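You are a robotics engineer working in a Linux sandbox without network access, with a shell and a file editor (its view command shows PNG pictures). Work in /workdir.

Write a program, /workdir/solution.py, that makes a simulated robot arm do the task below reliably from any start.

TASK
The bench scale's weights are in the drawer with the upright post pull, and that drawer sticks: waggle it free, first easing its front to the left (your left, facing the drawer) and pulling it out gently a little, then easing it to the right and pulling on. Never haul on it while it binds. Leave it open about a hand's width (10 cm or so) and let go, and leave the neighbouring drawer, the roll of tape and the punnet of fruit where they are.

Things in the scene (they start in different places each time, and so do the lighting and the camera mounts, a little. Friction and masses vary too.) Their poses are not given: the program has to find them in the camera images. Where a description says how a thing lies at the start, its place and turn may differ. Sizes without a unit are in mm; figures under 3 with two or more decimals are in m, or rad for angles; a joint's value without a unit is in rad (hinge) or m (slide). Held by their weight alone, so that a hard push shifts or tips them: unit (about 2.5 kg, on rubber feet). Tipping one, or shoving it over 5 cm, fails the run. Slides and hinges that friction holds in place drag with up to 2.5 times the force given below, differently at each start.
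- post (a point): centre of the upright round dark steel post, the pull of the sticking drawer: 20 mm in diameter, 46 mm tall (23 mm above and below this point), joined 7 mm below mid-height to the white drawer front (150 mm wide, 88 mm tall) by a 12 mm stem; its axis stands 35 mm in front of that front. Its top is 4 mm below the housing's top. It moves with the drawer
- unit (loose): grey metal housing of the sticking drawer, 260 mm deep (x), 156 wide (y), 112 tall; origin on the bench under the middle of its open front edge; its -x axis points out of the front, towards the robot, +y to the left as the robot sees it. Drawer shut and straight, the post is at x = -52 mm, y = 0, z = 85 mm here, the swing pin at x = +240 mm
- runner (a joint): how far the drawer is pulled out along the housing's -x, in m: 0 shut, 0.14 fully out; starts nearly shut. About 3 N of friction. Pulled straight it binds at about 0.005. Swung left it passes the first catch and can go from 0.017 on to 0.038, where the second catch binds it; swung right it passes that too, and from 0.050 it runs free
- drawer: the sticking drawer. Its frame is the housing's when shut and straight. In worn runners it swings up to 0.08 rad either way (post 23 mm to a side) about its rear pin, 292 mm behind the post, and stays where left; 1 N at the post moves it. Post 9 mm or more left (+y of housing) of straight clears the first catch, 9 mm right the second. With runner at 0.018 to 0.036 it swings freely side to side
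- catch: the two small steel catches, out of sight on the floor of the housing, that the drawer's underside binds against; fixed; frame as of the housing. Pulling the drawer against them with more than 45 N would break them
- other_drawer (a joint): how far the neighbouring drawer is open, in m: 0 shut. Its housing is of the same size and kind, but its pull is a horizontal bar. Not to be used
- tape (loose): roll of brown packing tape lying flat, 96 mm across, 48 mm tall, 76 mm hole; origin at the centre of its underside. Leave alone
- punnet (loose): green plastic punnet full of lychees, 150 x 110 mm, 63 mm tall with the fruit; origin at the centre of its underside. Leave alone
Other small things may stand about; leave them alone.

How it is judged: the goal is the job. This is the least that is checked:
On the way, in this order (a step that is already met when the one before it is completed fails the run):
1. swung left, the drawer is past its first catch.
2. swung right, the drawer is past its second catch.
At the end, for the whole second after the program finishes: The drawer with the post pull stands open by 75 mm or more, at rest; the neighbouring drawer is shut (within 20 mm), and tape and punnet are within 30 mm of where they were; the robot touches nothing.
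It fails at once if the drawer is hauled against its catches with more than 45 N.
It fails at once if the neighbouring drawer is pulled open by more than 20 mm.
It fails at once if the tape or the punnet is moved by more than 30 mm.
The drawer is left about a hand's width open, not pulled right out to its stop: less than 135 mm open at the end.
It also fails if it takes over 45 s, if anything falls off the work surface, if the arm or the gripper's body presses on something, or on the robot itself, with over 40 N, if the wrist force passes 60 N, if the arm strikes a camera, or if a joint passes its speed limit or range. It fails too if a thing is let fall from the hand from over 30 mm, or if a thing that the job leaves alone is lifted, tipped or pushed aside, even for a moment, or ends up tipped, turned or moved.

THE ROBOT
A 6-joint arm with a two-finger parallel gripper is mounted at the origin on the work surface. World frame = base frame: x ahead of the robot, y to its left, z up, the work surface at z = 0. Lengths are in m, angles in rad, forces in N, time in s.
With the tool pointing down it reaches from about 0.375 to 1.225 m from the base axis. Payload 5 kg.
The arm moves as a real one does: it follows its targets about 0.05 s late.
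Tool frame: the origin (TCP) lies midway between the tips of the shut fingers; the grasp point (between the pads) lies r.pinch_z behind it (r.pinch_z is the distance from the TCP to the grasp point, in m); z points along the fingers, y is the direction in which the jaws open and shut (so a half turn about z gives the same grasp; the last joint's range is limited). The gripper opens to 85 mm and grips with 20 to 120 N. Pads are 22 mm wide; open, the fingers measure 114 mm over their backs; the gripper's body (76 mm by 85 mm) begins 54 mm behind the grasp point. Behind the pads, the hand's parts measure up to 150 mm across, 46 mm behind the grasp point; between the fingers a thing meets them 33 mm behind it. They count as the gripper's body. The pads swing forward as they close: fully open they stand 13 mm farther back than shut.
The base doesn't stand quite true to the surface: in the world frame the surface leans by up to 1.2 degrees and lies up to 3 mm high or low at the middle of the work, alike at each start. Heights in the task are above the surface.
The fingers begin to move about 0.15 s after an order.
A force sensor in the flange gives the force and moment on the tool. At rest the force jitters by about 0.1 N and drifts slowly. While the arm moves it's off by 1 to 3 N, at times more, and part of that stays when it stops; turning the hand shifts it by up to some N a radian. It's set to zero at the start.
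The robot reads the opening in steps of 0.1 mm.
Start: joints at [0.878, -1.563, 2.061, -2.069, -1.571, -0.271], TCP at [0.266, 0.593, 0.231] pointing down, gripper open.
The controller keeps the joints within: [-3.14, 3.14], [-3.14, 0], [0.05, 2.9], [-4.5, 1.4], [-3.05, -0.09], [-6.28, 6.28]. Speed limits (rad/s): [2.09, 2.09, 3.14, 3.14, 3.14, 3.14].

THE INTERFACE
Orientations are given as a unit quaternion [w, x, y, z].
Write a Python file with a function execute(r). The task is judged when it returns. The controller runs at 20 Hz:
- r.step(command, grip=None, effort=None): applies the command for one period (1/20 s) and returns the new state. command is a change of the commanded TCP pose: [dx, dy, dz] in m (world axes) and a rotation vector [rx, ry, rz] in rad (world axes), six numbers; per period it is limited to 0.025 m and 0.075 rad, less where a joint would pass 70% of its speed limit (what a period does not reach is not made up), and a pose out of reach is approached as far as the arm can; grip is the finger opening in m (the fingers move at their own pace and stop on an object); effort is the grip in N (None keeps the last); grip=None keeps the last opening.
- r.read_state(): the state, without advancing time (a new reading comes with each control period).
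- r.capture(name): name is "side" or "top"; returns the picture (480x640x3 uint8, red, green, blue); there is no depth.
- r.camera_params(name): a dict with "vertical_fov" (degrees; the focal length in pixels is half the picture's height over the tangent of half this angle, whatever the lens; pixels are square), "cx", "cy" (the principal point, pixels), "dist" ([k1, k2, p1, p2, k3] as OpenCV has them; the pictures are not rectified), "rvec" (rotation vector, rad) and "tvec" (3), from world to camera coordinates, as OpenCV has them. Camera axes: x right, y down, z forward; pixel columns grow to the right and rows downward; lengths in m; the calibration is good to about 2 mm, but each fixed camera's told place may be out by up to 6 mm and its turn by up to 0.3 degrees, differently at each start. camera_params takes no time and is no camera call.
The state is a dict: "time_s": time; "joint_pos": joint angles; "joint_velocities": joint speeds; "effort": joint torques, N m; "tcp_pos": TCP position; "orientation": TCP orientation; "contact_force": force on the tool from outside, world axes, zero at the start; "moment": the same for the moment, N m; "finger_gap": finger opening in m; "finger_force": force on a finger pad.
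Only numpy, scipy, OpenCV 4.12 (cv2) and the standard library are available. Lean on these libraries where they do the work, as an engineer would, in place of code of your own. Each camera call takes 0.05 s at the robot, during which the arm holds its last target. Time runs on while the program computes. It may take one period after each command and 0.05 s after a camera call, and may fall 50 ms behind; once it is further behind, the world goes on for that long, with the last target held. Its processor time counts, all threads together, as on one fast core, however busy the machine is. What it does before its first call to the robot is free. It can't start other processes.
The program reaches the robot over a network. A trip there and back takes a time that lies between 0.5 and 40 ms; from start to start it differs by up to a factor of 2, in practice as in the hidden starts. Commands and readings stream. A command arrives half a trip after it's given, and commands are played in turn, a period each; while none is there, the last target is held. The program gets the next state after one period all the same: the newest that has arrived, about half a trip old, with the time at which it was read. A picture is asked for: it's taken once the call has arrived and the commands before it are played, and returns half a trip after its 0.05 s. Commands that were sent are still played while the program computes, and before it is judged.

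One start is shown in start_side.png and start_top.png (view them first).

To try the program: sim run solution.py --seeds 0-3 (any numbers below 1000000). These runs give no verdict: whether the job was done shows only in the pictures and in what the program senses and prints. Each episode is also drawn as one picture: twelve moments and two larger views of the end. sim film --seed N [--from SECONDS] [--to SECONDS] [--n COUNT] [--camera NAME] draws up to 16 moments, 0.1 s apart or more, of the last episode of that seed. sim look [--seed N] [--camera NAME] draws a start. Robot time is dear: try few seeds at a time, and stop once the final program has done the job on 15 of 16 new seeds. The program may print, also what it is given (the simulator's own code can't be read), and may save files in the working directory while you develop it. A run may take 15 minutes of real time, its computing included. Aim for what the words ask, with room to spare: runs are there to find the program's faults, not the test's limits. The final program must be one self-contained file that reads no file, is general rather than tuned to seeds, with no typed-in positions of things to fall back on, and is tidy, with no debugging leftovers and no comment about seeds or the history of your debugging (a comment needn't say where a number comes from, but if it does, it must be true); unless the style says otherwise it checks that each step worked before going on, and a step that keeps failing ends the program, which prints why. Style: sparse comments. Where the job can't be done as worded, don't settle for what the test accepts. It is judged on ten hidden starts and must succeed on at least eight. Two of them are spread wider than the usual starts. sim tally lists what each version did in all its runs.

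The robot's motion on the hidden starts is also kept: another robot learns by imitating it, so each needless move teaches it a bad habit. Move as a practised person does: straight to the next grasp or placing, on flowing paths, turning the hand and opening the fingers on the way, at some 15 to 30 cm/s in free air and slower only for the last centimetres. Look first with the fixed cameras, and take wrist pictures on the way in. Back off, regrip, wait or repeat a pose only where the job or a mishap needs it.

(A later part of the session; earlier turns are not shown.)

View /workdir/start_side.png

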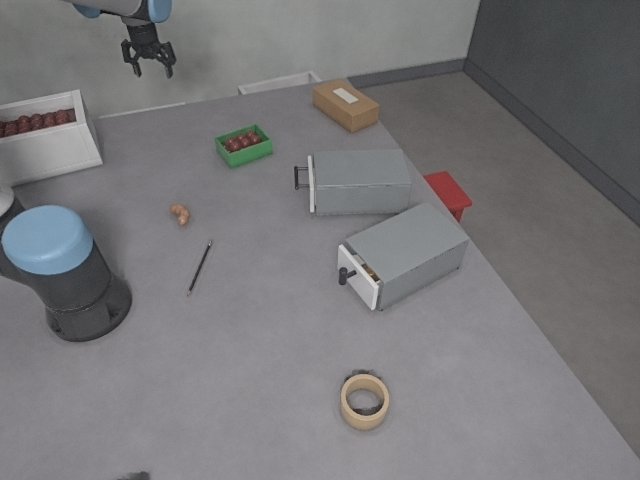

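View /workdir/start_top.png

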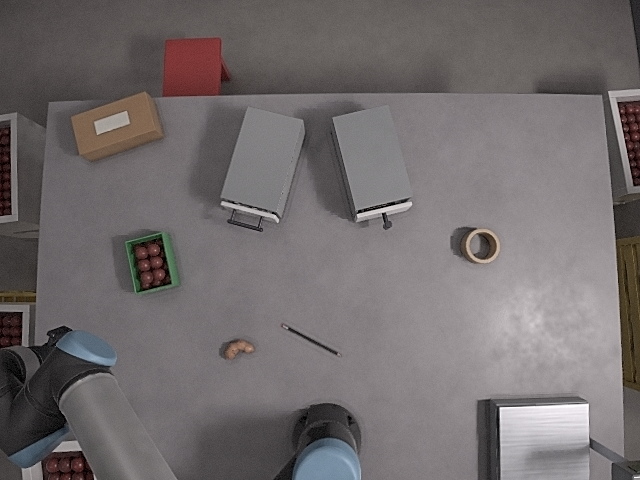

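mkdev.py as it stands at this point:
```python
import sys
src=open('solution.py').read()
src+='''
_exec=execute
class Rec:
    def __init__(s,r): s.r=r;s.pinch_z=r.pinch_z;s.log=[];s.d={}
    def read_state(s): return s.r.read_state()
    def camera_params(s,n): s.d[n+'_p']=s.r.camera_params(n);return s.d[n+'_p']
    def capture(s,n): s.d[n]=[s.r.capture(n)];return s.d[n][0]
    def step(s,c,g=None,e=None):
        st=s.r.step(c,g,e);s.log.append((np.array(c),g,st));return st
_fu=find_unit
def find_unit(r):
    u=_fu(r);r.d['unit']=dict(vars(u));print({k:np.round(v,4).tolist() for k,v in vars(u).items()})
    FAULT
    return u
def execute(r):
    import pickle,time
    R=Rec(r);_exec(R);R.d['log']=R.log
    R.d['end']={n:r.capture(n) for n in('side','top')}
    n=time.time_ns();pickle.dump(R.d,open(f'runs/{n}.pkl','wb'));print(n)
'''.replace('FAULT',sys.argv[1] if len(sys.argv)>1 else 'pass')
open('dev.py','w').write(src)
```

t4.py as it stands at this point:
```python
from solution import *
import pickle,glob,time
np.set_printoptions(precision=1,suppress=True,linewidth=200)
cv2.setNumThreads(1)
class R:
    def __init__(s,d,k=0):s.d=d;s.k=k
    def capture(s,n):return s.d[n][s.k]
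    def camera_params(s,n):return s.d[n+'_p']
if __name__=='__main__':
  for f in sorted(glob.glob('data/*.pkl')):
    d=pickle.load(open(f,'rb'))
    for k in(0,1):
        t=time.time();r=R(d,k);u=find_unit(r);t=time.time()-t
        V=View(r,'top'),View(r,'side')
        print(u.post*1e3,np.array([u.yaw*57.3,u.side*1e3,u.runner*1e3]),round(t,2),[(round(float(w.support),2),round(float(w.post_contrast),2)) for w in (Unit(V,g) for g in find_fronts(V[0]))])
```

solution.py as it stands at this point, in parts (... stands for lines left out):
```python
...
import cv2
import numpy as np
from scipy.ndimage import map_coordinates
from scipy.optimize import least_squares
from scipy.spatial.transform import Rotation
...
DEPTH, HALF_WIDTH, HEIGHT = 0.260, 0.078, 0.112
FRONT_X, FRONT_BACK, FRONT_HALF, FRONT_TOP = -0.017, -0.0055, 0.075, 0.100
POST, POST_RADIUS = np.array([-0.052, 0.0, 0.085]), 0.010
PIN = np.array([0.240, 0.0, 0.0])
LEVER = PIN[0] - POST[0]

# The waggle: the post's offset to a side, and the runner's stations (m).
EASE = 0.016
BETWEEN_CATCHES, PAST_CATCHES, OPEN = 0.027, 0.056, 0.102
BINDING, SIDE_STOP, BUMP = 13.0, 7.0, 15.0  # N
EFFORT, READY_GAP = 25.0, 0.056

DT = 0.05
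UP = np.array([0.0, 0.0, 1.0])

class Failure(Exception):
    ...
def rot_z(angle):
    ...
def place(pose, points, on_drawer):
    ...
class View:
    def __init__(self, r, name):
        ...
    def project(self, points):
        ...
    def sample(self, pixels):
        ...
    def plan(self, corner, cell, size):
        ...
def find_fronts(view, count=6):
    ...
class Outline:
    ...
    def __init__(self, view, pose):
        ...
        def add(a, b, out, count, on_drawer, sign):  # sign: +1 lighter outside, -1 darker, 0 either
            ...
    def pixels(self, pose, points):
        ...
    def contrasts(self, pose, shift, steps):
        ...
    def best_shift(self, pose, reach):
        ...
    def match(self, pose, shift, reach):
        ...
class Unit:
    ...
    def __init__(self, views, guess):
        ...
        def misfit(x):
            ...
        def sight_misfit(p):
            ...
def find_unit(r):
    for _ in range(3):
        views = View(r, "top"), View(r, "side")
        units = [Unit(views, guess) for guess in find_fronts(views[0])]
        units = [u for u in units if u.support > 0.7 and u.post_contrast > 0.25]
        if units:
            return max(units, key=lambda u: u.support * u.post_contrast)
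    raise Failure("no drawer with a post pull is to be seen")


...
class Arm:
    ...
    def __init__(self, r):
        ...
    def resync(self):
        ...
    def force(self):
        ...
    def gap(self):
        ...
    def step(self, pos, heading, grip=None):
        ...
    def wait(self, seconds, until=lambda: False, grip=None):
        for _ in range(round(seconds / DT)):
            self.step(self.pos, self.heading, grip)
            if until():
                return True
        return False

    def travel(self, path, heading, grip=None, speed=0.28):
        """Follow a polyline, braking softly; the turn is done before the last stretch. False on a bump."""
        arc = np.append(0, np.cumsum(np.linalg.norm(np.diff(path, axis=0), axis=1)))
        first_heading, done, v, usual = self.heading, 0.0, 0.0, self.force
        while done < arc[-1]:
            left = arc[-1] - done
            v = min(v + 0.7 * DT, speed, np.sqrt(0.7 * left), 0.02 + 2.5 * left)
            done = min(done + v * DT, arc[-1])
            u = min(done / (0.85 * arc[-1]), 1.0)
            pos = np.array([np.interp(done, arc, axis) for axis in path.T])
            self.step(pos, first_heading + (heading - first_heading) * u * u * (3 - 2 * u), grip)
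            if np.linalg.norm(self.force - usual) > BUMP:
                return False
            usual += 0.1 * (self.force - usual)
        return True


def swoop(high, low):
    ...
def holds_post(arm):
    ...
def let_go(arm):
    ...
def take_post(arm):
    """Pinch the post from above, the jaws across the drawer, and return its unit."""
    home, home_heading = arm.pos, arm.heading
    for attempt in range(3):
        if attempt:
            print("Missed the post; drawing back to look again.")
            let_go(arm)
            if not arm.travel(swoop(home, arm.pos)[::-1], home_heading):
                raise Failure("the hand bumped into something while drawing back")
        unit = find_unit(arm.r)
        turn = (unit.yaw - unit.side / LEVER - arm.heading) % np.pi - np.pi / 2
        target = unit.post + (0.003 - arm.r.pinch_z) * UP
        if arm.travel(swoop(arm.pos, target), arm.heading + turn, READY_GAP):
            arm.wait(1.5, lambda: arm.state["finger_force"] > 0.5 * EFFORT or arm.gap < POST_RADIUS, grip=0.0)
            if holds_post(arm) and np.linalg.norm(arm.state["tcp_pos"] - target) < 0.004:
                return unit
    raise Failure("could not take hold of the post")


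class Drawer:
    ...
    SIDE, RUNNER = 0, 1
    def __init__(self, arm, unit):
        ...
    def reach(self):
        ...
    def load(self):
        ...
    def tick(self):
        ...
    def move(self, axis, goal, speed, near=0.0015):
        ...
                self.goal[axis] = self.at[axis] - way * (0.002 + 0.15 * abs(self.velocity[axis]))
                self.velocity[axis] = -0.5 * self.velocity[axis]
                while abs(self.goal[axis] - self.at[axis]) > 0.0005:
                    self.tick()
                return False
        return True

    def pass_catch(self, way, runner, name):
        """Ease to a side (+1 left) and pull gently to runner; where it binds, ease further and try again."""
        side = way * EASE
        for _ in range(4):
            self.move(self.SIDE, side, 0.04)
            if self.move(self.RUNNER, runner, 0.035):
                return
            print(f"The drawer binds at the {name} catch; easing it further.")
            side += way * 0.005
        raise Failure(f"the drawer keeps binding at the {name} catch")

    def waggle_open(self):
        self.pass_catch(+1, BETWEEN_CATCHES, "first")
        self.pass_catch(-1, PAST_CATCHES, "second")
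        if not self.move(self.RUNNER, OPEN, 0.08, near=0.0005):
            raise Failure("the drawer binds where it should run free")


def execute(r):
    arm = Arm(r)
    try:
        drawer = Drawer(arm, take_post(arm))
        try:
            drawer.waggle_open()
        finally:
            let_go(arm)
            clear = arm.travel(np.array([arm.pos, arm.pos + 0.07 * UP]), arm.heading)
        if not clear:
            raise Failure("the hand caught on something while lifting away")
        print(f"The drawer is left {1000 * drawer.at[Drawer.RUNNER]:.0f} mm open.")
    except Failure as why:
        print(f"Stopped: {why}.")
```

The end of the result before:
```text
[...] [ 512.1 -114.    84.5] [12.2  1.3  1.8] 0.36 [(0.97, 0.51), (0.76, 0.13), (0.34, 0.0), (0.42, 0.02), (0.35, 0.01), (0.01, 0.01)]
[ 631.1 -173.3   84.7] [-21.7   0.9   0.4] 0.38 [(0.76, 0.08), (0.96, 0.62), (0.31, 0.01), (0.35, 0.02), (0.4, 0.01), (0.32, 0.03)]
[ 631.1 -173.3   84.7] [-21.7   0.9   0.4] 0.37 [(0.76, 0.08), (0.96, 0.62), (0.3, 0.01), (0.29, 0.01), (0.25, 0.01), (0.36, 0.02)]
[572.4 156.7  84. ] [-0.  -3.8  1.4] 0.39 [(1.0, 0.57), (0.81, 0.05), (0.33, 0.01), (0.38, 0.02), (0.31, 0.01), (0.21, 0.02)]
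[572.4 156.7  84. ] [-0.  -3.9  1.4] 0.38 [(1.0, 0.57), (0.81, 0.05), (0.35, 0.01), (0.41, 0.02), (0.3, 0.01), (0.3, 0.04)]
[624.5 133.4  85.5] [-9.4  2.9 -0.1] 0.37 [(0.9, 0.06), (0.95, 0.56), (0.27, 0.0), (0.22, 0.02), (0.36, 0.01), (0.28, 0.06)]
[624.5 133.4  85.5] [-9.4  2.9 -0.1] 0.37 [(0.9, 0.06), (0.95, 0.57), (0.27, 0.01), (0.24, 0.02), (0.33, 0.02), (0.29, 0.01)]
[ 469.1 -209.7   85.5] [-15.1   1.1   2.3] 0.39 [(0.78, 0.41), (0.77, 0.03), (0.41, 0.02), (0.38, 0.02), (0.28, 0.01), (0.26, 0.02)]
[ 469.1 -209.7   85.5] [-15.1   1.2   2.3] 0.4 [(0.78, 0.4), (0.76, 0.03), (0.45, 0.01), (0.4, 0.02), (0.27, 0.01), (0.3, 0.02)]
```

```bash
cd /workdir; sed -i 's/u.support > 0.7 and/u.support > 0.6 and/' solution.py; python3 mkdev.py; sim run dev.py --seeds 0-0
cat > lg.py <<'E'
import pickle,glob,sys,numpy as np
from solution import rot_z
np.set_printoptions(precision=1,suppress=True,linewidth=200,floatmode='fixed')
f=sorted(glob.glob('runs/*.pkl'))[int(sys.argv[1])];d=pickle.load(open(f,'rb'));u=d['unit'];R=rot_z(-u['yaw'])
for i,(c,g,s) in enumerate(d['log']):
    p=R@(s['tcp_pos']-u['post'])*1e3
    if p[2]<30 or i%5==0:print(i,round(s['time_s'],2),p,'v',(R@c[:3]*2e4).round(),'F',R@s['contact_force'],g,round(s['finger_gap']*1e3,1),round(s['finger_force'],1))
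E
python3 lg.py -1
```

```text
seed 0: ran (10.8 s, 0.41 s of it while the program computed)
  peaks (forces smoothed over 0.04 s; joint_speed as a share of its limit): {'wrist_N': 4.36, 'joint_speed': 0.26}
  printed:
    {'yaw': 0.165, 'side': -0.002, 'runner': 0.0004, 'support': 0.8438, 'post_contrast': 0.567, 'post': [0.5681, 0.1006, 0.0829]}
    The drawer is left 102 mm open.
    1799213761976596726
seed 0 drawn, picture: /workdir/pics/film_9_0.png
1 run
0 0.57 [-216.9  535.1  148.4] v [ 13.0 -32.0  -3.0] F [-0.5  1.3 -0.7] 0.056 85.4 0.0
5 0.82 [-207.2  511.4  146.4] v [  79.0 -194.0  -16.0] F [-1.6  1.3  0.3] 0.056 67.4 0.0
10 1.07 [-183.1  451.9  141.6] v [ 105.0 -259.0  -21.0] F [-0.2  1.6 -0.0] 0.056 56.0 0.0
15 1.32 [-156.9  387.2  136.2] v [ 105.0 -259.0  -21.0] F [-0.5  0.3 -0.5] 0.056 56.0 0.0
20 1.57 [-130.7  322.5  130.9] v [ 105.0 -259.0  -21.0] F [ 0.9  0.1 -0.2] 0.056 56.0 0.0
25 1.82 [-104.4  257.8  125.6] v [ 105.0 -259.0  -21.0] F [ 2.8 -1.1  0.2] 0.056 56.0 0.0
30 2.08 [-78.2 193.2 120.2] v [ 105.0 -259.0  -21.0] F [ 2.6 -2.4 -0.5] 0.056 56.0 0.0
35 2.33 [-52.0 128.5 114.5] v [ 104.0 -257.0  -36.0] F [ 3.8 -2.1  0.5] 0.056 56.0 0.0
40 2.58 [-26.2  65.1 100.6] v [  98.0 -243.0  -98.0] F [ 3.0 -4.2  1.2] 0.056 56.0 0.0
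45 2.83 [-4.7 12.3 64.6] v [  44.0 -109.0 -192.0] F [ 4.0 -4.9  0.9] 0.056 56.0 0.0
49 3.02 [-0.1  0.1 29.5] v [   1.0   -3.0 -132.0] F [ 3.8 -5.8  0.5] 0.056 56.0 0.0
50 3.08 [-0.1 -0.1 22.8] v [   0.0    0.0 -116.0] F [ 4.6 -3.6 -0.0] 0.056 56.0 0.0
51 3.12 [-0.0 -0.1 17.0] v [   0.0    0.0 -101.0] F [ 3.8 -4.4 -1.1] 0.056 56.0 0.0
52 3.17 [-0.1 -0.0 11.9] v [  0.0   0.0 -89.0] F [ 3.5 -4.4 -0.8] 0.056 56.0 0.0
53 3.23 [-0.1  0.0  7.4] v [  0.0   0.0 -78.0] F [ 3.5 -5.2  0.7] 0.056 56.0 0.0
54 3.27 [-0.1  0.0  3.5] v [  0.0   0.0 -68.0] F [ 3.8 -4.0  0.7] 0.056 56.0 0.0
55 3.33 [-0.1  0.0  0.2] v [  0.0   0.0 -59.0] F [ 4.1 -5.0 -0.3] 0.056 56.0 0.0
56 3.38 [-0.1  0.0 -2.8] v [  0.0   0.0 -52.0] F [ 3.0 -4.9 -0.3] 0.056 56.0 0.0
57 3.42 [-0.1  0.0 -5.4] v [  0.0   0.0 -45.0] F [ 3.1 -4.3  0.0] 0.056 56.0 0.0
58 3.48 [-0.1  0.0 -7.7] v [  0.0   0.0 -40.0] F [ 3.3 -3.6  0.2] 0.056 56.0 0.0
59 3.52 [-0.1  0.0 -9.7] v [  0.0   0.0 -35.0] F [ 3.9 -3.6 -0.4] 0.056 56.0 0.0
60 3.58 [ -0.1   0.0 -11.5] v [  0.0   0.0 -30.0] F [ 3.3 -4.0 -0.3] 0.056 56.0 0.0
61 3.62 [ -0.0   0.0 -13.0] v [  0.0   0.0 -27.0] F [ 3.2 -4.6 -1.0] 0.056 56.0 0.0
62 3.67 [ -0.0   0.0 -14.3] v [  0.0   0.0 -23.0] F [ 3.2 -4.1 -0.3] 0.056 56.0 0.0
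63 3.73 [ -0.1   0.0 -15.4] v [ 0.0  0.0 -3.0] F [ 3.1 -4.2 -0.9] 0.056 56.0 0.0
64 3.77 [ -0.1   0.0 -15.8] v [0.0 0.0 0.0] F [ 3.6 -4.2 -0.5] 0.0 56.0 0.0
65 3.83 [ -0.1   0.0 -15.8] v [0.0 0.0 0.0] F [ 3.5 -4.3 -0.4] 0.0 56.0 0.0
66 3.88 [ -0.0   0.0 -15.8] v [0.0 0.0 0.0] F [ 3.7 -4.4 -0.4] 0.0 56.0 0.0
67 3.92 [ -0.0   0.0 -15.7] v [0.0 0.0 0.0] F [ 3.5 -4.2 -0.6] 0.0 51.3 0.0
68 3.98 [ -0.0   0.0 -15.7] v [0.0 0.0 0.0] F [ 3.7 -4.3 -0.3] 0.0 44.0 0.0
69 4.03 [  0.0   0.0 -15.7] v [0.0 0.0 0.0] F [ 3.5 -4.2 -0.4] 0.0 36.5 0.0
70 4.08 [  0.0  -0.0 -15.7] v [0.0 0.0 0.0] F [ 3.5 -4.1 -0.3] 0.0 29.0 0.0
71 4.12 [ -0.0   0.0 -15.7] v [0.0 0.0 0.0] F [ 3.5 -4.1 -0.3] 0.0 21.4 0.0
72 4.17 [ -0.0  -0.0 -15.7] v [0.0 0.0 0.0] F [ 3.1 -4.0  0.0] 0.0 19.1 27.7
73 4.22 [ -0.0   0.2 -15.7] v [-0.0 15.0  0.0] F [ 3.1 -5.5  0.2] None 19.1 27.7
74 4.28 [ -0.0   0.8 -15.7] v [-0.0 30.0  0.0] F [ 3.1 -5.7  0.5] None 19.1 27.7
75 4.33 [ -0.0   2.2 -15.7] v [ 0.0 40.0  0.0] F [ 1.9 -5.3 -0.4] None 19.1 27.7
76 4.38 [ -0.0   4.1 -15.7] v [ 0.0 40.0  0.0] F [ 1.9 -4.9 -0.2] None 19.1 27.7
77 4.42 [ -0.0   6.1 -15.7] v [ 1.0 40.0  0.0] F [ 2.1 -5.2 -0.2] None 19.1 27.7
78 4.47 [ -0.0   8.1 -15.7] v [ 1.0 40.0  0.0] F [ 3.1 -5.1 -0.1] None 19.1 27.7
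79 4.53 [  0.0  10.1 -15.7] v [ 1.0 40.0  0.0] F [ 2.7 -5.4  0.6] None 19.1 27.7
80 4.58 [  0.1  12.1 -15.7] v [ 2.0 40.0  0.0] F [ 2.3 -5.5 -0.2] None 19.1 27.7
81 4.62 [  0.1  14.0 -15.7] v [ 1.0 30.0  0.0] F [ 2.1 -5.9  0.4] None 19.1 27.8
82 4.67 [  0.2  15.6 -15.7] v [ 1.0 18.0  0.0] F [ 1.8 -5.4 -0.1] None 19.1 27.8
83 4.72 [  0.2  16.5 -15.7] v [-14.0  11.0   0.0] F [ 5.7 -5.3 -0.9] None 19.1 27.7
84 4.78 [ -0.2  17.1 -15.6] v [-30.0   6.0   0.0] F [ 7.3 -6.2 -1.3] None 19.1 27.6
85 4.83 [ -1.4  17.3 -15.5] v [-35.0   4.0   0.0] F [ 7.5 -5.7 -2.0] None 19.1 27.6
86 4.88 [ -3.1  17.5 -15.5] v [-35.0   2.0   0.0] F [ 7.2 -6.1 -1.8] None 19.1 27.6
87 4.92 [ -4.9  17.7 -15.5] v [-35.0   1.0   0.0] F [ 7.7 -5.3 -1.5] None 19.1 27.6
88 4.97 [ -6.7  17.8 -15.5] v [-35.0   1.0   0.0] F [ 7.1 -5.8 -2.1] None 19.1 27.6
89 5.03 [ -8.4  17.8 -15.5] v [-35.0   1.0   0.0] F [ 7.3 -5.5 -1.8] None 19.1 27.6
90 5.08 [-10.2  17.8 -15.5] v [-35.0   0.0   0.0] F [ 7.6 -6.3 -1.8] None 19.1 27.6
91 5.12 [-11.9  17.9 -15.5] v [-35.0   0.0   0.0] F [ 6.4 -5.6 -1.9] None 19.1 27.6
92 5.17 [-13.7  17.9 -15.5] v [-35.0   0.0   0.0] F [ 6.5 -6.6 -1.3] None 19.1 27.6
93 5.22 [-15.4  17.9 -15.5] v [-35.0   0.0   0.0] F [ 7.7 -6.3 -0.9] None 19.1 27.6
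94 5.28 [-17.2  17.9 -15.5] v [-35.0   0.0   0.0] F [ 7.3 -6.2 -1.4] None 19.1 27.6
95 5.33 [-18.9  17.9 -15.5] v [-35.0   0.0   0.0] F [ 7.7 -5.3 -2.5] None 19.1 27.6
96 5.38 [-20.7  17.9 -15.5] v [-35.0   0.0   0.0] F [ 7.5 -4.9 -1.2] None 19.1 27.6
97 5.42 [-22.4  17.9 -15.5] v [-27.0   0.0   0.0] F [ 7.0 -5.7 -1.5] None 19.1 27.6
98 5.47 [-23.7  17.9 -15.5] v [-16.0   0.0   0.0] F [ 6.8 -5.6 -1.1] None 19.1 27.6
99 5.53 [-24.6  17.8 -15.5] v [-10.0 -15.0   0.0] F [ 7.0 -4.9 -1.0] None 19.1 27.6
100 5.58 [-25.2  17.1 -15.6] v [ -7.0 -30.0   0.0] F [ 7.0 -3.6 -1.2] None 19.1 27.6
101 5.62 [-25.6  15.8 -15.5] v [ -5.0 -40.0   0.0] F [ 6.5 -3.1 -1.4] None 19.1 27.6
102 5.67 [-25.9  13.9 -15.6] v [ -4.0 -40.0   0.0] F [ 7.5 -3.9 -0.7] None 19.1 27.5
103 5.72 [-26.0  11.9 -15.6] v [ -2.0 -40.0   0.0] F [ 7.8 -4.6 -0.4] None 19.1 27.5
104 5.78 [-26.1   9.8 -15.6] v [ -2.0 -40.0   0.0] F [ 6.6 -3.7 -0.9] None 19.1 27.5
105 5.83 [-26.2   7.8 -15.6] v [ -1.0 -40.0   0.0] F [ 6.7 -3.4 -1.2] None 19.1 27.5
106 5.88 [-26.3   5.8 -15.6] v [ -1.0 -40.0   0.0] F [ 7.2 -3.7 -0.8] None 19.1 27.5
107 5.92 [-26.3   3.8 -15.6] v [ -0.0 -40.0   0.0] F [ 7.3 -3.6 -0.4] None 19.1 27.5
108 5.97 [-26.3   1.8 -15.6] v [  0.0 -40.0   0.0] F [ 6.9 -3.6 -0.4] None 19.1 27.5
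109 6.03 [-26.3  -0.2 -15.6] v [  0.0 -40.0   0.0] F [ 6.6 -2.2 -0.8] None 19.1 27.5
110 6.08 [-26.3  -2.2 -15.6] v [  1.0 -40.0   0.0] F [ 6.7 -2.0 -1.2] None 19.1 27.5
111 6.12 [-26.3  -4.2 -15.6] v [  1.0 -40.0   0.0] F [ 6.6 -2.5 -1.6] None 19.1 27.5
112 6.17 [-26.2  -6.2 -15.6] v [  1.0 -40.0   0.0] F [ 6.4 -2.8 -0.3] None 19.1 27.5
113 6.22 [-26.2  -8.2 -15.6] v [  2.0 -40.0   0.0] F [ 6.0 -4.0 -1.3] None 19.1 27.5
114 6.28 [-26.1 -10.1 -15.6] v [  1.0 -30.0   0.0] F [ 6.1 -2.8 -1.4] None 19.1 27.5
115 6.33 [-26.0 -11.6 -15.6] v [  1.0 -18.0   0.0] F [ 6.1 -3.0 -0.5] None 19.1 27.5
116 6.38 [-26.1 -12.6 -15.5] v [-14.0 -11.0   0.0] F [ 8.0 -2.8 -1.4] None 19.1 27.5
117 6.42 [-26.7 -13.2 -15.5] v [-30.0  -6.0   0.0] F [ 7.0 -2.8 -1.5] None 19.1 27.5
118 6.47 [-28.0 -13.6 -15.5] v [-35.0  -4.0   0.0] F [ 7.2 -2.3 -0.7] None 19.1 27.5
119 6.53 [-29.8 -13.7 -15.5] v [-35.0  -2.0   0.0] F [ 6.8 -3.6 -1.5] None 19.1 27.5
120 6.58 [-31.5 -13.8 -15.6] v [-35.0  -1.0   0.0] F [ 6.8 -2.9 -1.3] None 19.1 27.5
121 6.62 [-33.3 -13.9 -15.6] v [-35.0  -1.0   0.0] F [ 6.8 -2.8 -0.9] None 19.1 27.5
122 6.67 [-35.1 -13.9 -15.5] v [-35.0  -1.0   0.0] F [ 7.4 -2.6 -0.9] None 19.1 27.5
123 6.72 [-36.8 -14.0 -15.5] v [-35.0  -0.0   0.0] F [ 8.1 -2.8 -1.1] None 19.1 27.5
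124 6.78 [-38.6 -14.0 -15.5] v [-35.0  -0.0   0.0] F [ 6.9 -3.0 -1.5] None 19.1 27.5
125 6.83 [-40.3 -14.0 -15.5] v [-35.0  -0.0   0.0] F [ 7.6 -3.1 -1.4] None 19.1 27.5
126 6.88 [-42.1 -14.0 -15.5] v [-35.0  -0.0   0.0] F [ 7.3 -2.8 -1.0] None 19.1 27.5
127 6.92 [-43.8 -14.0 -15.5] v [-35.0  -0.0   0.0] F [ 6.9 -2.5 -0.6] None 19.1 27.5
128 6.97 [-45.6 -14.0 -15.5] v [-35.0  -0.0   0.0] F [ 7.1 -3.1 -0.7] None 19.1 27.5
129 7.03 [-47.3 -14.0 -15.5] v [-35.0  -0.0   0.0] F [ 7.3 -4.0 -1.8] None 19.1 27.5
130 7.08 [-49.0 -14.0 -15.5] v [-35.0  -0.0   0.0] F [ 7.2 -3.4 -0.9] None 19.1 27.5
131 7.12 [-50.8 -14.0 -15.5] v [-32.0  -0.0   0.0] F [ 6.8 -3.1 -0.3] None 19.1 27.5
132 7.17 [-52.3 -14.0 -15.5] v [-19.0  -0.0   0.0] F [ 6.7 -3.1 -0.7] None 19.1 27.5
133 7.22 [-53.5 -14.0 -15.5] v [-34.0  -0.0   0.0] F [ 8.0 -3.2 -1.2] None 19.1 27.6
134 7.28 [-55.2 -14.1 -15.5] v [-49.0  -0.0   0.0] F [ 8.6 -3.5 -1.8] None 19.1 27.5
135 7.33 [-57.5 -14.1 -15.5] v [-64.0  -0.0   0.0] F [ 8.9 -3.9 -1.5] None 19.1 27.5
136 7.38 [-60.7 -14.1 -15.5] v [-79.0  -0.0   0.0] F [ 9.1 -3.6 -1.3] None 19.1 27.5
137 7.42 [-64.5 -14.1 -15.5] v [-80.0  -0.0   0.0] F [ 7.6 -3.5 -1.7] None 19.1 27.5
138 7.47 [-68.5 -14.1 -15.5] v [-80.0  -0.0   0.0] F [ 8.4 -3.9 -1.6] None 19.1 27.5
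139 7.53 [-72.5 -14.1 -15.5] v [-80.0  -0.0   0.0] F [ 8.7 -3.8 -1.2] None 19.1 27.5
140 7.58 [-76.5 -14.1 -15.5] v [-80.0  -0.0   0.0] F [ 8.6 -3.9 -2.1] None 19.1 27.5
141 7.62 [-80.5 -14.1 -15.5] v [-78.0  -0.0   0.0] F [ 7.9 -4.0 -2.5] None 19.1 27.6
142 7.67 [-84.4 -14.1 -15.5] v [-70.0  -0.0   0.0] F [ 7.0 -4.0 -1.5] None 19.1 27.6
143 7.72 [-87.9 -14.1 -15.5] v [-62.0  -0.0   0.0] F [ 7.2 -3.8 -2.1] None 19.1 27.6
144 7.78 [-91.0 -14.1 -15.5] v [-54.0  -0.0   0.0] F [ 7.7 -3.7 -1.3] None 19.1 27.6
145 7.83 [-93.7 -14.1 -15.4] v [-46.0  -0.0   0.0] F [ 7.6 -4.3 -1.3] None 19.1 27.6
146 7.88 [-96.0 -14.1 -15.5] v [-37.0  -0.0   0.0] F [ 7.7 -4.0 -0.5] None 19.1 27.6
147 7.92 [-97.9 -14.1 -15.5] v [-22.0  -0.0   0.0] F [ 7.2 -3.9 -0.7] None 19.1 27.6
148 7.97 [-99.1 -14.1 -15.5] v [-13.0  -0.0   0.0] F [ 6.4 -4.9 -1.0] None 19.1 27.6
149 8.03 [-99.8 -14.1 -15.5] v [-8.0 -0.0  0.0] F [ 6.9 -4.7 -0.9] None 19.1 27.6
150 8.07 [-100.3  -14.1  -15.5] v [-5.0 -0.0  0.0] F [ 7.6 -4.0 -0.8] None 19.1 27.6
151 8.12 [-100.5  -14.1  -15.5] v [0.0 0.0 0.0] F [ 7.1 -4.2 -0.6] 0.056 19.1 27.6
152 8.18 [-100.5  -14.1  -15.5] v [0.0 0.0 0.0] F [ 7.5 -4.2 -0.6] 0.056 19.1 27.6
153 8.22 [-100.5  -14.1  -15.5] v [0.0 0.0 0.0] F [ 7.1 -4.4 -0.4] 0.056 19.1 27.6
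154 8.28 [-100.6  -14.1  -15.6] v [0.0 0.0 0.0] F [ 4.6 -3.6 -0.2] 0.056 23.9 0.0
155 8.32 [-100.8  -14.0  -15.7] v [0.0 0.0 0.0] F [ 4.1 -4.2  0.3] 0.056 31.2 0.0
156 8.38 [-100.8  -14.0  -15.7] v [0.0 0.0 0.0] F [ 4.3 -3.8 -0.1] 0.056 38.7 0.0
157 8.43 [-100.9  -14.0  -15.5] v [ 0.0  0.0 35.0] F [ 4.1 -4.1 -0.6] None 46.1 0.0
158 8.47 [-101.0  -13.9  -13.9] v [ 0.0  0.0 70.0] F [ 3.7 -4.2 -0.9] None 53.6 0.0
159 8.53 [-101.1  -13.9  -10.6] v [  0.0   0.0 105.0] F [ 3.5 -3.3 -2.3] None 55.9 0.0
160 8.57 [-101.1  -13.9   -5.5] v [  0.0   0.0 140.0] F [ 3.5 -4.3 -2.9] None 56.0 0.0
161 8.62 [-101.1  -13.9    1.2] v [  0.0   0.0 151.0] F [ 3.1 -5.6 -2.3] None 56.0 0.0
162 8.68 [-100.9  -13.9    8.6] v [  0.0   0.0 132.0] F [ 4.0 -4.8 -1.0] None 56.0 0.0
163 8.72 [-100.7  -14.0   15.5] v [  0.0   0.0 116.0] F [ 4.8 -4.1  0.7] None 56.0 0.0
164 8.78 [-100.7  -14.0   21.5] v [  0.0   0.0 101.0] F [ 5.5 -4.4 -0.4] None 56.0 0.0
165 8.82 [-100.7  -14.0   26.7] v [ 0.0  0.0 89.0] F [ 3.6 -3.3 -1.7] None 56.0 0.0
170 9.07 [-100.7  -14.0   44.1] v [ 0.0  0.0 45.0] F [ 3.0 -4.8 -0.3] None 56.0 0.0
175 9.32 [-100.8  -14.0   52.9] v [ 0.0  0.0 23.0] F [ 4.0 -3.7 -0.2] None 56.0 0.0
```

View /workdir/pics/film_9_0.png

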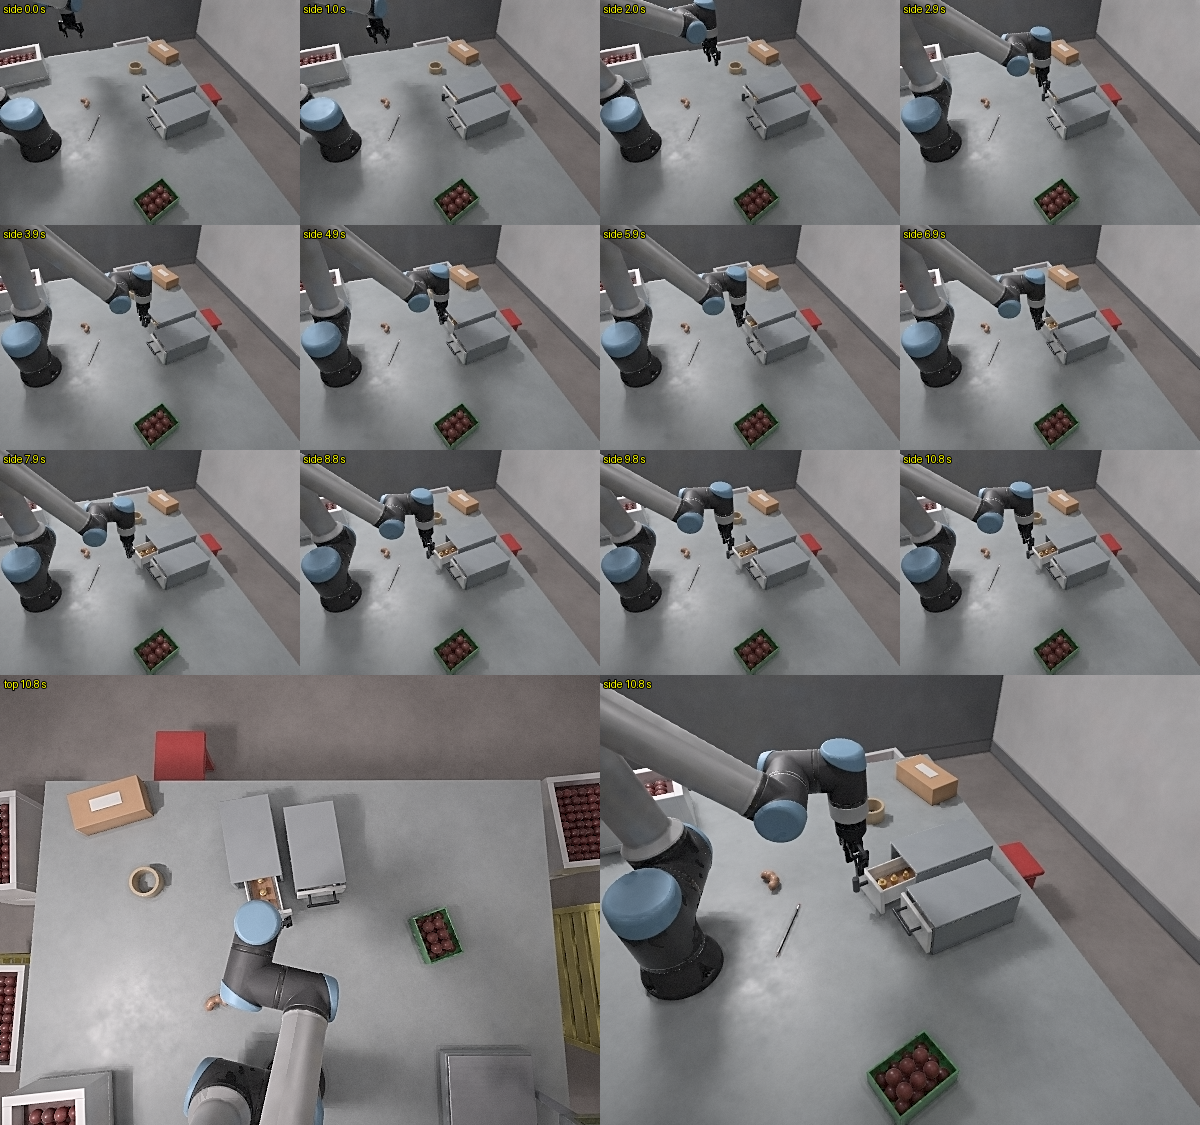

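```bash
cd /workdir; python3 - <<'E'
s=open('solution.py').read()
def rep(a,b):
    global s
    assert a in s,a
    s=s.replace(a,b)
rep("0.027, 0.056, 0.102","0.027, 0.058, 0.102")
rep("0.02 + 2.5 * left","0.025 + 3.5 * left")
rep('''    def travel(self, path, heading, grip=None, speed=0.28):
        """Follow a polyline, braking softly; the turn is done before the last stretch. False on a bump."""''',
'''    def travel(self, path, heading, grip=None, last_grip=None, speed=0.28):
        """Follow a polyline, turning on the way and braking softly. Returns False on a bump.
        last_grip is ordered just before arrival, as the fingers start late."""''')
rep('''            self.step(pos, first_heading + (heading - first_heading) * u * u * (3 - 2 * u), grip)
''','''            turned = (heading - first_heading) * u * u * (3 - 2 * u)
            self.step(pos, first_heading + turned, grip if left > 0.006 else last_grip)
''')
rep("arm.heading + turn, READY_GAP):","arm.heading + turn, READY_GAP, last_grip=0.0):")
rep("arm.gap < POST_RADIUS, grip=0.0)","arm.gap < POST_RADIUS)")
a=s.index("    def pass_catch");b=s.index("def execute")
s=s[:a]+'''    def pass_catch(self, name, ease, runner, near):
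        """Ease sideways (positive: left), then pull gently; where it binds, ease further and try again."""
        for _ in range(4):
            self.move(self.SIDE, self.goal[self.SIDE] + ease, 0.04)
            if self.move(self.RUNNER, runner, 0.035, near):
                return
            print(f"The drawer binds at the {name} catch.")
            ease = np.copysign(0.006, ease)
        raise Failure(f"the drawer keeps binding at the {name} catch")

    def waggle_open(self):
        self.pass_catch("first", EASE - self.at[self.SIDE], BETWEEN_CATCHES, near=0.0015)
        self.pass_catch("second", -2 * EASE, OPEN, near=OPEN - PAST_CATCHES)
        self.goal[self.SIDE] += EASE  # running free, it may come straight, clear of its neighbour
        self.speed[self.SIDE] = 0.03
        if not self.move(self.RUNNER, OPEN, 0.08, near=0.0005):
            raise Failure("the drawer binds where it should run free")


'''+s[b:]
open('solution.py','w').write(s)
E
cat > endchk.py <<'E'
from t4 import *
import solution,sys
tiles=[]
for f in sorted(glob.glob('runs/*.pkl'))[-int(sys.argv[1]):]:
    d=pickle.load(open(f,'rb'));u=d['unit']
    e=dict(d);e.update({n:[d['end'][n]] for n in('top','side')})
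    V0=[View(R(d),n) for n in('top','side')];V1=[View(R(e),n) for n in('top','side')]
    u0=find_unit(R(d));o=u0.post-place([0,0,u0.yaw,u0.side,u0.runner],POST,True)[0]
    pose=np.array([o[0],o[1],u0.yaw,u0.side,u0.runner])
    O0,O1=Outline(V0[1],pose),Outline(V1[1],pose);sh=O0.best_shift(pose,6)
    def off(O,p,m,reach):
        ed,n,pk=O.match(p,sh,reach);return np.sum((ed-O.pixels(p,O.mid)-sh)*n,1),pk
    a,pa=off(O0,pose,0,2);b,pb=off(O1,pose,0,2);m=~O0.on_drawer&(pa>.1)&(pb>.1)&(O0.sign==0)
    best=max(((np.sqrt(O1.contrasts(np.r_[pose[:3],s,r],sh,np.array([-.25,0,.25]))[0].mean(1))[O1.on_drawer].sum(),s,r) for s in np.arange(-.024,.0241,.001) for r in np.arange(.085,.115,.001)))
    L=d['log'];F=np.array([l[2]['contact_force'] for l in L]);h=np.array([l[2]['finger_force']>10 for l in L]);Fh=(F[h]-F[h][0])@rot_z(u['yaw'])
    print(f[-10:-4],'post',u0.post*1e3,'yaw %.0f sup %.2f pc %.2f'%(u0.yaw*57.3,u0.support,u0.post_contrast),'end side %.0f open %.0f'%(best[1]*1e3,best[2]*1e3),'housing moved px %.2f'%np.percentile(abs(a-b)[m],80),'maxF',abs(Fh).max(0),'T %.1f'%L[-1][2]['time_s'])
    c=(V0[1].project(u0.post[None])[0]-[100,85]).astype(int)
    tiles.append(cv2.resize(d['end']['side'][c[1]:c[1]+160,c[0]:c[0]+220,::-1],None,fx=1.8,fy=1.8,interpolation=cv2.INTER_CUBIC))
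while len(tiles)%4:tiles.append(tiles[0]*0)
cv2.imwrite('m.png',np.vstack([np.hstack(tiles[i:i+4]) for i in range(0,len(tiles),4)]))
E
python3 mkdev.py; sim run dev.py --seeds 5-7 | grep -v drawn; python3 endchk.py 4
python3 mkdev.py "u.side+=0.012"; sim run dev.py --seeds 2-2;  python3 lg.py -1 | tail -n +28;python3 endchk.py 1
```

```text
seed 5: ran (11.1 s, 0.42 s of it while the program computed)
  peaks (forces smoothed over 0.04 s; joint_speed as a share of its limit): {'wrist_N': 4.3, 'joint_speed': 0.28}
  printed:
    {'yaw': -0.379, 'side': 0.0009, 'runner': 0.0004, 'support': 0.9583, 'post_contrast': 0.617, 'post': [0.6311, -0.1733, 0.0847]}
    The drawer is left 102 mm open.
    1799213817434976580
seed 6: ran (10.1 s, 0.41 s of it while the program computed)
  peaks (forces smoothed over 0.04 s; joint_speed as a share of its limit): {'wrist_N': 7.18, 'joint_speed': 0.24}
  printed:
    {'yaw': -0.1634, 'side': 0.0029, 'runner': -0.0001, 'support': 0.9479, 'post_contrast': 0.5645, 'post': [0.6246, 0.1334, 0.0855]}
    The drawer is left 102 mm open.
    1799213816843392825
seed 7: ran (11.02 s, 0.42 s of it while the program computed)
  peaks (forces smoothed over 0.04 s; joint_speed as a share of its limit): {'wrist_N': 7.29, 'joint_speed': 0.35}
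  printed:
    {'yaw': -0.2635, 'side': 0.0011, 'runner': 0.0023, 'support': 0.7812, 'post_contrast': 0.4122, 'post': [0.4691, -0.2098, 0.0855]}
    The drawer is left 102 mm open.
    1799213817545649884
3 run
596726 post [568.1 100.6  82.9] yaw 9 sup 0.84 pc 0.57 end side -13 open 100 housing moved px 0.02 maxF [6.  2.6 2.5] T 9.4
392825 post [624.6 133.4  85.5] yaw -9 sup 0.95 pc 0.56 end side -1 open 101 housing moved px 0.12 maxF [8.2 2.9 3.5] T 8.7
976580 post [ 631.1 -173.3   84.7] yaw -22 sup 0.96 pc 0.62 end side 0 open 102 housing moved px 0.04 maxF [5.4 2.5 3.5] T 9.7
649884 post [ 469.1 -209.8   85.5] yaw -15 sup 0.78 pc 0.41 end side 0 open 101 housing moved px 0.03 maxF [8.7 2.5 4.1] T 9.6
seed 2: ran (10.13 s, 0.42 s of it while the program computed)
  peaks (forces smoothed over 0.04 s; joint_speed as a share of its limit): {'wrist_N': 7.15, 'joint_speed': 0.24}
  printed:
    {'yaw': 0.147, 'side': -0.0014, 'runner': 0.0014, 'support': 0.9896, 'post_contrast': 0.4124, 'post': [0.642, 0.072, 0.0852]}
    The drawer is left 102 mm open.
    1799213833847046882
seed 2 drawn, picture: /workdir/pics/film_13_2.png
1 run
70 4.09 [ -0.0   0.1 -15.7] v [ 1.0 15.0  0.0] F [-2.1 -1.8  1.5] None 19.1 27.7
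71 4.14 [ -0.0   0.6 -15.7] v [ 1.0 30.0  0.0] F [-3.5 -2.7  1.6] None 19.1 27.7
72 4.19 [ -0.0   1.8 -15.7] v [ 1.0 26.0  0.0] F [-3.9 -1.6  2.0] None 19.1 27.7
73 4.24 [  0.0   3.1 -15.8] v [ 1.0 15.0  0.0] F [-3.8 -1.6  1.5] None 19.1 27.7
74 4.29 [ -0.0   4.0 -15.8] v [-15.0   9.0   0.0] F [-1.1 -1.5  0.3] None 19.1 27.7
75 4.34 [ -0.3   4.6 -15.6] v [-30.0   6.0   0.0] F [ 4.6 -2.1 -0.9] None 19.1 27.6
76 4.39 [ -1.3   4.8 -15.5] v [-35.0   3.0   0.0] F [ 3.9 -2.3 -0.9] None 19.1 27.5
77 4.44 [ -3.0   5.0 -15.5] v [-35.0   2.0   0.0] F [ 4.1 -1.6 -1.0] None 19.1 27.5
78 4.49 [ -4.7   5.1 -15.5] v [-35.0   1.0   0.0] F [ 3.9 -0.7 -1.2] None 19.1 27.5
79 4.54 [ -6.4   5.3 -15.4] v [-35.0   1.0   0.0] F [ 6.4  1.5 -1.4] None 19.1 27.4
80 4.59 [ -8.1   5.4 -15.4] v [-35.0   0.0   0.0] F [ 4.9  1.6 -1.3] None 19.1 27.4
81 4.64 [ -9.9   5.5 -15.5] v [-35.0   0.0   0.0] F [ 4.9  0.8 -1.0] None 19.1 27.4
82 4.69 [-11.7   5.4 -15.5] v [-35.0   0.0   0.0] F [ 3.4 -0.3 -0.4] None 19.1 27.5
83 4.74 [-13.5   5.4 -15.5] v [-35.0   0.0   0.0] F [ 4.1 -0.8 -1.2] None 19.1 27.5
84 4.79 [-15.3   5.4 -15.5] v [-35.0   0.0   0.0] F [ 4.5 -0.3 -1.6] None 19.1 27.5
85 4.84 [-17.0   5.4 -15.5] v [-35.0   0.0   0.0] F [ 4.1  0.2 -1.4] None 19.1 27.5
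86 4.89 [-18.8   5.4 -15.5] v [-35.0   0.0   0.0] F [ 3.9 -1.4 -1.3] None 19.1 27.5
87 4.94 [-20.5   5.4 -15.5] v [-33.0   0.0   0.0] F [ 3.5 -1.1 -1.4] None 19.1 27.5
88 4.99 [-22.1   5.4 -15.5] v [-20.0   0.0   0.0] F [ 2.6 -0.8 -2.1] None 19.1 27.5
89 5.04 [-23.3   5.3 -15.5] v [-13.0 -15.0  -0.0] F [ 2.3  0.3 -1.9] None 19.1 27.5
90 5.09 [-24.1   4.8 -15.5] v [ -9.0 -30.0  -0.0] F [ 3.3 -0.1 -2.0] None 19.1 27.5
91 5.14 [-24.6   3.5 -15.5] v [ -6.0 -40.0  -0.0] F [ 2.5 -0.3 -1.1] None 19.1 27.5
92 5.19 [-24.9   1.7 -15.5] v [ -4.0 -40.0   0.0] F [ 3.0 -0.1 -1.7] None 19.1 27.5
93 5.24 [-25.1  -0.4 -15.5] v [ -3.0 -40.0   0.0] F [ 2.3  0.2 -1.3] None 19.1 27.5
94 5.29 [-25.2  -2.4 -15.5] v [ -2.0 -40.0   0.0] F [ 2.4  0.9 -1.7] None 19.1 27.5
95 5.34 [-25.3  -4.4 -15.5] v [ -1.0 -40.0  -0.0] F [ 2.2  0.2 -1.1] None 19.1 27.5
96 5.39 [-25.4  -6.4 -15.5] v [ -1.0 -40.0   0.0] F [ 1.8  1.2 -1.4] None 19.1 27.5
97 5.44 [-25.4  -8.4 -15.5] v [ -0.0 -40.0   0.0] F [ 2.0  1.1 -0.8] None 19.1 27.5
98 5.49 [-25.5 -10.4 -15.5] v [  0.0 -40.0   0.0] F [ 2.0  0.6 -1.1] None 19.1 27.5
99 5.54 [-25.5 -12.4 -15.5] v [  0.0 -40.0   0.0] F [ 1.4  0.5 -0.9] None 19.1 27.5
100 5.59 [-25.4 -14.4 -15.5] v [  1.0 -40.0   0.0] F [ 1.9  1.4 -1.2] None 19.1 27.5
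101 5.64 [-25.4 -16.4 -15.6] v [  1.0 -40.0   0.0] F [ 2.8  1.1 -1.1] None 19.1 27.5
102 5.69 [-25.4 -18.4 -15.6] v [  1.0 -40.0   0.0] F [ 3.1  0.5 -1.2] None 19.1 27.5
103 5.74 [-25.3 -20.4 -15.5] v [  2.0 -40.0   0.0] F [ 3.1 -0.2 -0.7] None 19.1 27.5
104 5.79 [-25.2 -22.3 -15.6] v [  1.0 -30.0   0.0] F [ 2.8  0.6 -1.2] None 19.1 27.5
105 5.84 [-25.2 -23.9 -15.5] v [  1.0 -18.0   0.0] F [ 2.4 -0.1 -0.5] None 19.1 27.5
106 5.89 [-25.2 -25.0 -15.5] v [-14.0 -11.0   0.0] F [ 3.2  0.3 -0.7] None 19.1 27.5
107 5.94 [-25.7 -25.6 -15.5] v [-30.0  -6.0   0.0] F [ 3.1  1.5 -1.1] None 19.1 27.4
108 5.99 [-26.9 -26.0 -15.5] v [-35.0  -4.0   0.0] F [ 3.3  1.7 -1.2] None 19.1 27.4
109 6.04 [-28.6 -26.2 -15.6] v [-35.0  -2.0   0.0] F [ 3.4  2.3 -1.2] None 19.1 27.4
110 6.09 [-30.4 -26.3 -15.6] v [-35.0  -1.0   0.0] F [ 3.1  2.0 -1.4] None 19.1 27.4
111 6.14 [-32.2 -26.3 -15.6] v [-35.0  -1.0   0.0] F [ 3.3  1.5 -1.3] None 19.1 27.4
112 6.19 [-33.9 -26.4 -15.6] v [-35.0  -1.0   0.0] F [ 3.4  1.5 -1.2] None 19.1 27.4
113 6.24 [-35.7 -26.4 -15.6] v [-35.0  -0.0   0.0] F [ 3.8  0.9 -1.4] None 19.1 27.4
114 6.29 [-37.4 -26.4 -15.6] v [-35.0  -0.0   0.0] F [ 4.2  0.6 -1.5] None 19.1 27.4
115 6.34 [-39.2 -26.4 -15.6] v [-35.0  -0.0   0.0] F [ 4.0  1.3 -1.7] None 19.1 27.4
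116 6.39 [-40.9 -26.4 -15.6] v [-35.0  -0.0   0.0] F [ 3.6  1.3 -2.2] None 19.1 27.4
117 6.44 [-42.7 -26.4 -15.6] v [-35.0  -0.0  -0.0] F [ 3.6  1.5 -1.0] None 19.1 27.4
118 6.49 [-44.4 -26.5 -15.6] v [-35.0  -0.0   0.0] F [ 3.1  1.0 -1.4] None 19.1 27.4
119 6.54 [-46.2 -26.5 -15.6] v [-35.0  -0.0   0.0] F [ 3.9  0.7 -1.1] None 19.1 27.4
120 6.59 [-47.9 -26.5 -15.6] v [-35.0  -0.0   0.0] F [ 3.2  1.1 -1.5] None 19.1 27.4
121 6.64 [-49.7 -26.5 -15.6] v [-35.0  -0.0   0.0] F [ 2.8  1.4 -1.5] None 19.1 27.4
122 6.69 [-51.4 -26.5 -15.6] v [-35.0  -0.0   0.0] F [ 3.6  1.0 -2.1] None 19.1 27.4
123 6.74 [-53.2 -26.5 -15.6] v [-35.0  -0.0  -0.0] F [ 4.7  1.1 -1.6] None 19.1 27.4
124 6.79 [-54.9 -26.5 -15.6] v [-35.0  -0.0   0.0] F [ 4.6  1.2 -1.6] None 19.1 27.4
125 6.84 [-56.7 -26.4 -15.6] v [-51.0  15.0   0.0] F [ 5.0  0.2 -0.9] None 19.1 27.4
126 6.89 [-59.0 -25.9 -15.5] v [-66.0  30.0   0.0] F [ 5.2 -0.9 -0.3] None 19.1 27.5
127 6.94 [-62.1 -24.7 -15.5] v [-81.0  30.0   0.0] F [ 5.0 -0.6 -0.9] None 19.1 27.5
128 6.99 [-65.9 -23.3 -15.5] v [-81.0  30.0   0.0] F [ 4.2 -2.4 -0.9] None 19.1 27.5
129 7.04 [-70.0 -21.8 -15.5] v [-81.0  30.0   0.0] F [ 4.0 -0.8 -1.4] None 19.1 27.5
130 7.09 [-74.1 -20.3 -15.5] v [-81.0  30.0   0.0] F [ 3.8 -1.9 -1.4] None 19.1 27.5
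131 7.14 [-78.1 -18.8 -15.5] v [-81.0  30.0   0.0] F [ 5.9 -1.3 -0.5] None 19.1 27.5
132 7.19 [-82.1 -17.3 -15.5] v [-73.0  30.0   0.0] F [ 3.7 -1.5 -0.9] None 19.1 27.5
133 7.24 [-85.9 -15.7 -15.5] v [-64.0  30.0   0.0] F [ 3.2 -2.2 -0.9] None 19.1 27.5
134 7.29 [-89.2 -14.2 -15.5] v [-56.0  26.0   0.0] F [ 2.7 -2.3 -0.5] None 19.1 27.5
135 7.34 [-92.1 -12.9 -15.5] v [-48.0  16.0   0.0] F [ 2.1 -0.6 -1.8] None 19.1 27.5
136 7.39 [-94.6 -12.1 -15.4] v [-40.0   9.0  -0.0] F [ 3.1 -0.9 -1.5] None 19.1 27.5
137 7.44 [-96.7 -11.5 -15.5] v [-26.0   6.0   0.0] F [ 2.9 -1.9 -0.8] None 19.1 27.6
138 7.49 [-98.2 -11.1 -15.5] v [-16.0   3.0   0.0] F [ 2.6 -1.3 -1.0] None 19.1 27.6
139 7.54 [-99.1 -10.9 -15.5] v [-9.0  2.0  0.0] F [ 2.5 -1.8 -1.3] None 19.1 27.6
140 7.59 [-99.6 -10.8 -15.5] v [-6.0  1.0  0.0] F [ 2.6 -1.8 -0.5] None 19.1 27.6
141 7.64 [-99.9 -10.8 -15.5] v [0.0 0.0 0.0] F [ 2.6 -1.8 -0.9] 0.056 19.1 27.6
142 7.69 [-100.0  -10.8  -15.5] v [0.0 0.0 0.0] F [ 2.3 -1.8 -0.9] 0.056 19.1 27.6
143 7.74 [-100.0  -10.8  -15.5] v [0.0 0.0 0.0] F [ 2.2 -1.8 -1.0] 0.056 19.1 27.6
144 7.79 [-100.1  -10.7  -15.6] v [0.0 0.0 0.0] F [-1.4 -0.8 -0.4] 0.056 22.7 0.0
145 7.84 [-100.3  -10.7  -15.7] v [0.0 0.0 0.0] F [-1.8 -1.4 -0.6] 0.056 29.9 0.0
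146 7.89 [-100.3  -10.6  -15.7] v [0.0 0.0 0.0] F [-1.3 -1.5 -0.5] 0.056 37.4 0.0
147 7.94 [-100.4  -10.6  -15.6] v [ 0.0  0.0 35.0] F [-1.4 -1.5 -1.3] None 44.9 0.0
148 7.99 [-100.5  -10.6  -14.4] v [ 0.0  0.0 70.0] F [-1.8 -0.9 -1.3] None 52.3 0.0
149 8.04 [-100.6  -10.6  -11.4] v [  0.0   0.0 105.0] F [-1.1 -0.1 -1.7] None 55.9 0.0
150 8.09 [-100.7  -10.6   -6.6] v [  0.0   0.0 140.0] F [-1.8 -0.6 -0.1] None 56.0 0.0
151 8.14 [-100.7  -10.6    0.0] v [  0.0   0.0 175.0] F [-1.8 -1.0 -1.3] None 56.0 0.0
152 8.19 [-100.6  -10.6    8.3] v [  0.0   0.0 175.0] F [-0.6 -1.6 -0.6] None 56.0 0.0
153 8.24 [-100.4  -10.6   17.0] v [  0.0   0.0 148.0] F [-1.7 -0.3 -0.1] None 56.0 0.0
154 8.29 [-100.3  -10.7   24.9] v [  0.0   0.0 122.0] F [-1.8 -0.3  0.2] None 56.0 0.0
155 8.34 [-100.2  -10.7   31.5] v [  0.0   0.0 100.0] F [-1.5 -0.8  0.7] None 56.0 0.0
160 8.59 [-100.3  -10.7   50.1] v [ 0.0  0.0 38.0] F [-1.1 -1.5 -1.6] None 56.0 0.0
046882 post [642.   72.   85.2] yaw 8 sup 0.99 pc 0.41 end side -10 open 100 housing moved px 0.15 maxF [8.4 3.2 3.5] T 8.7
```

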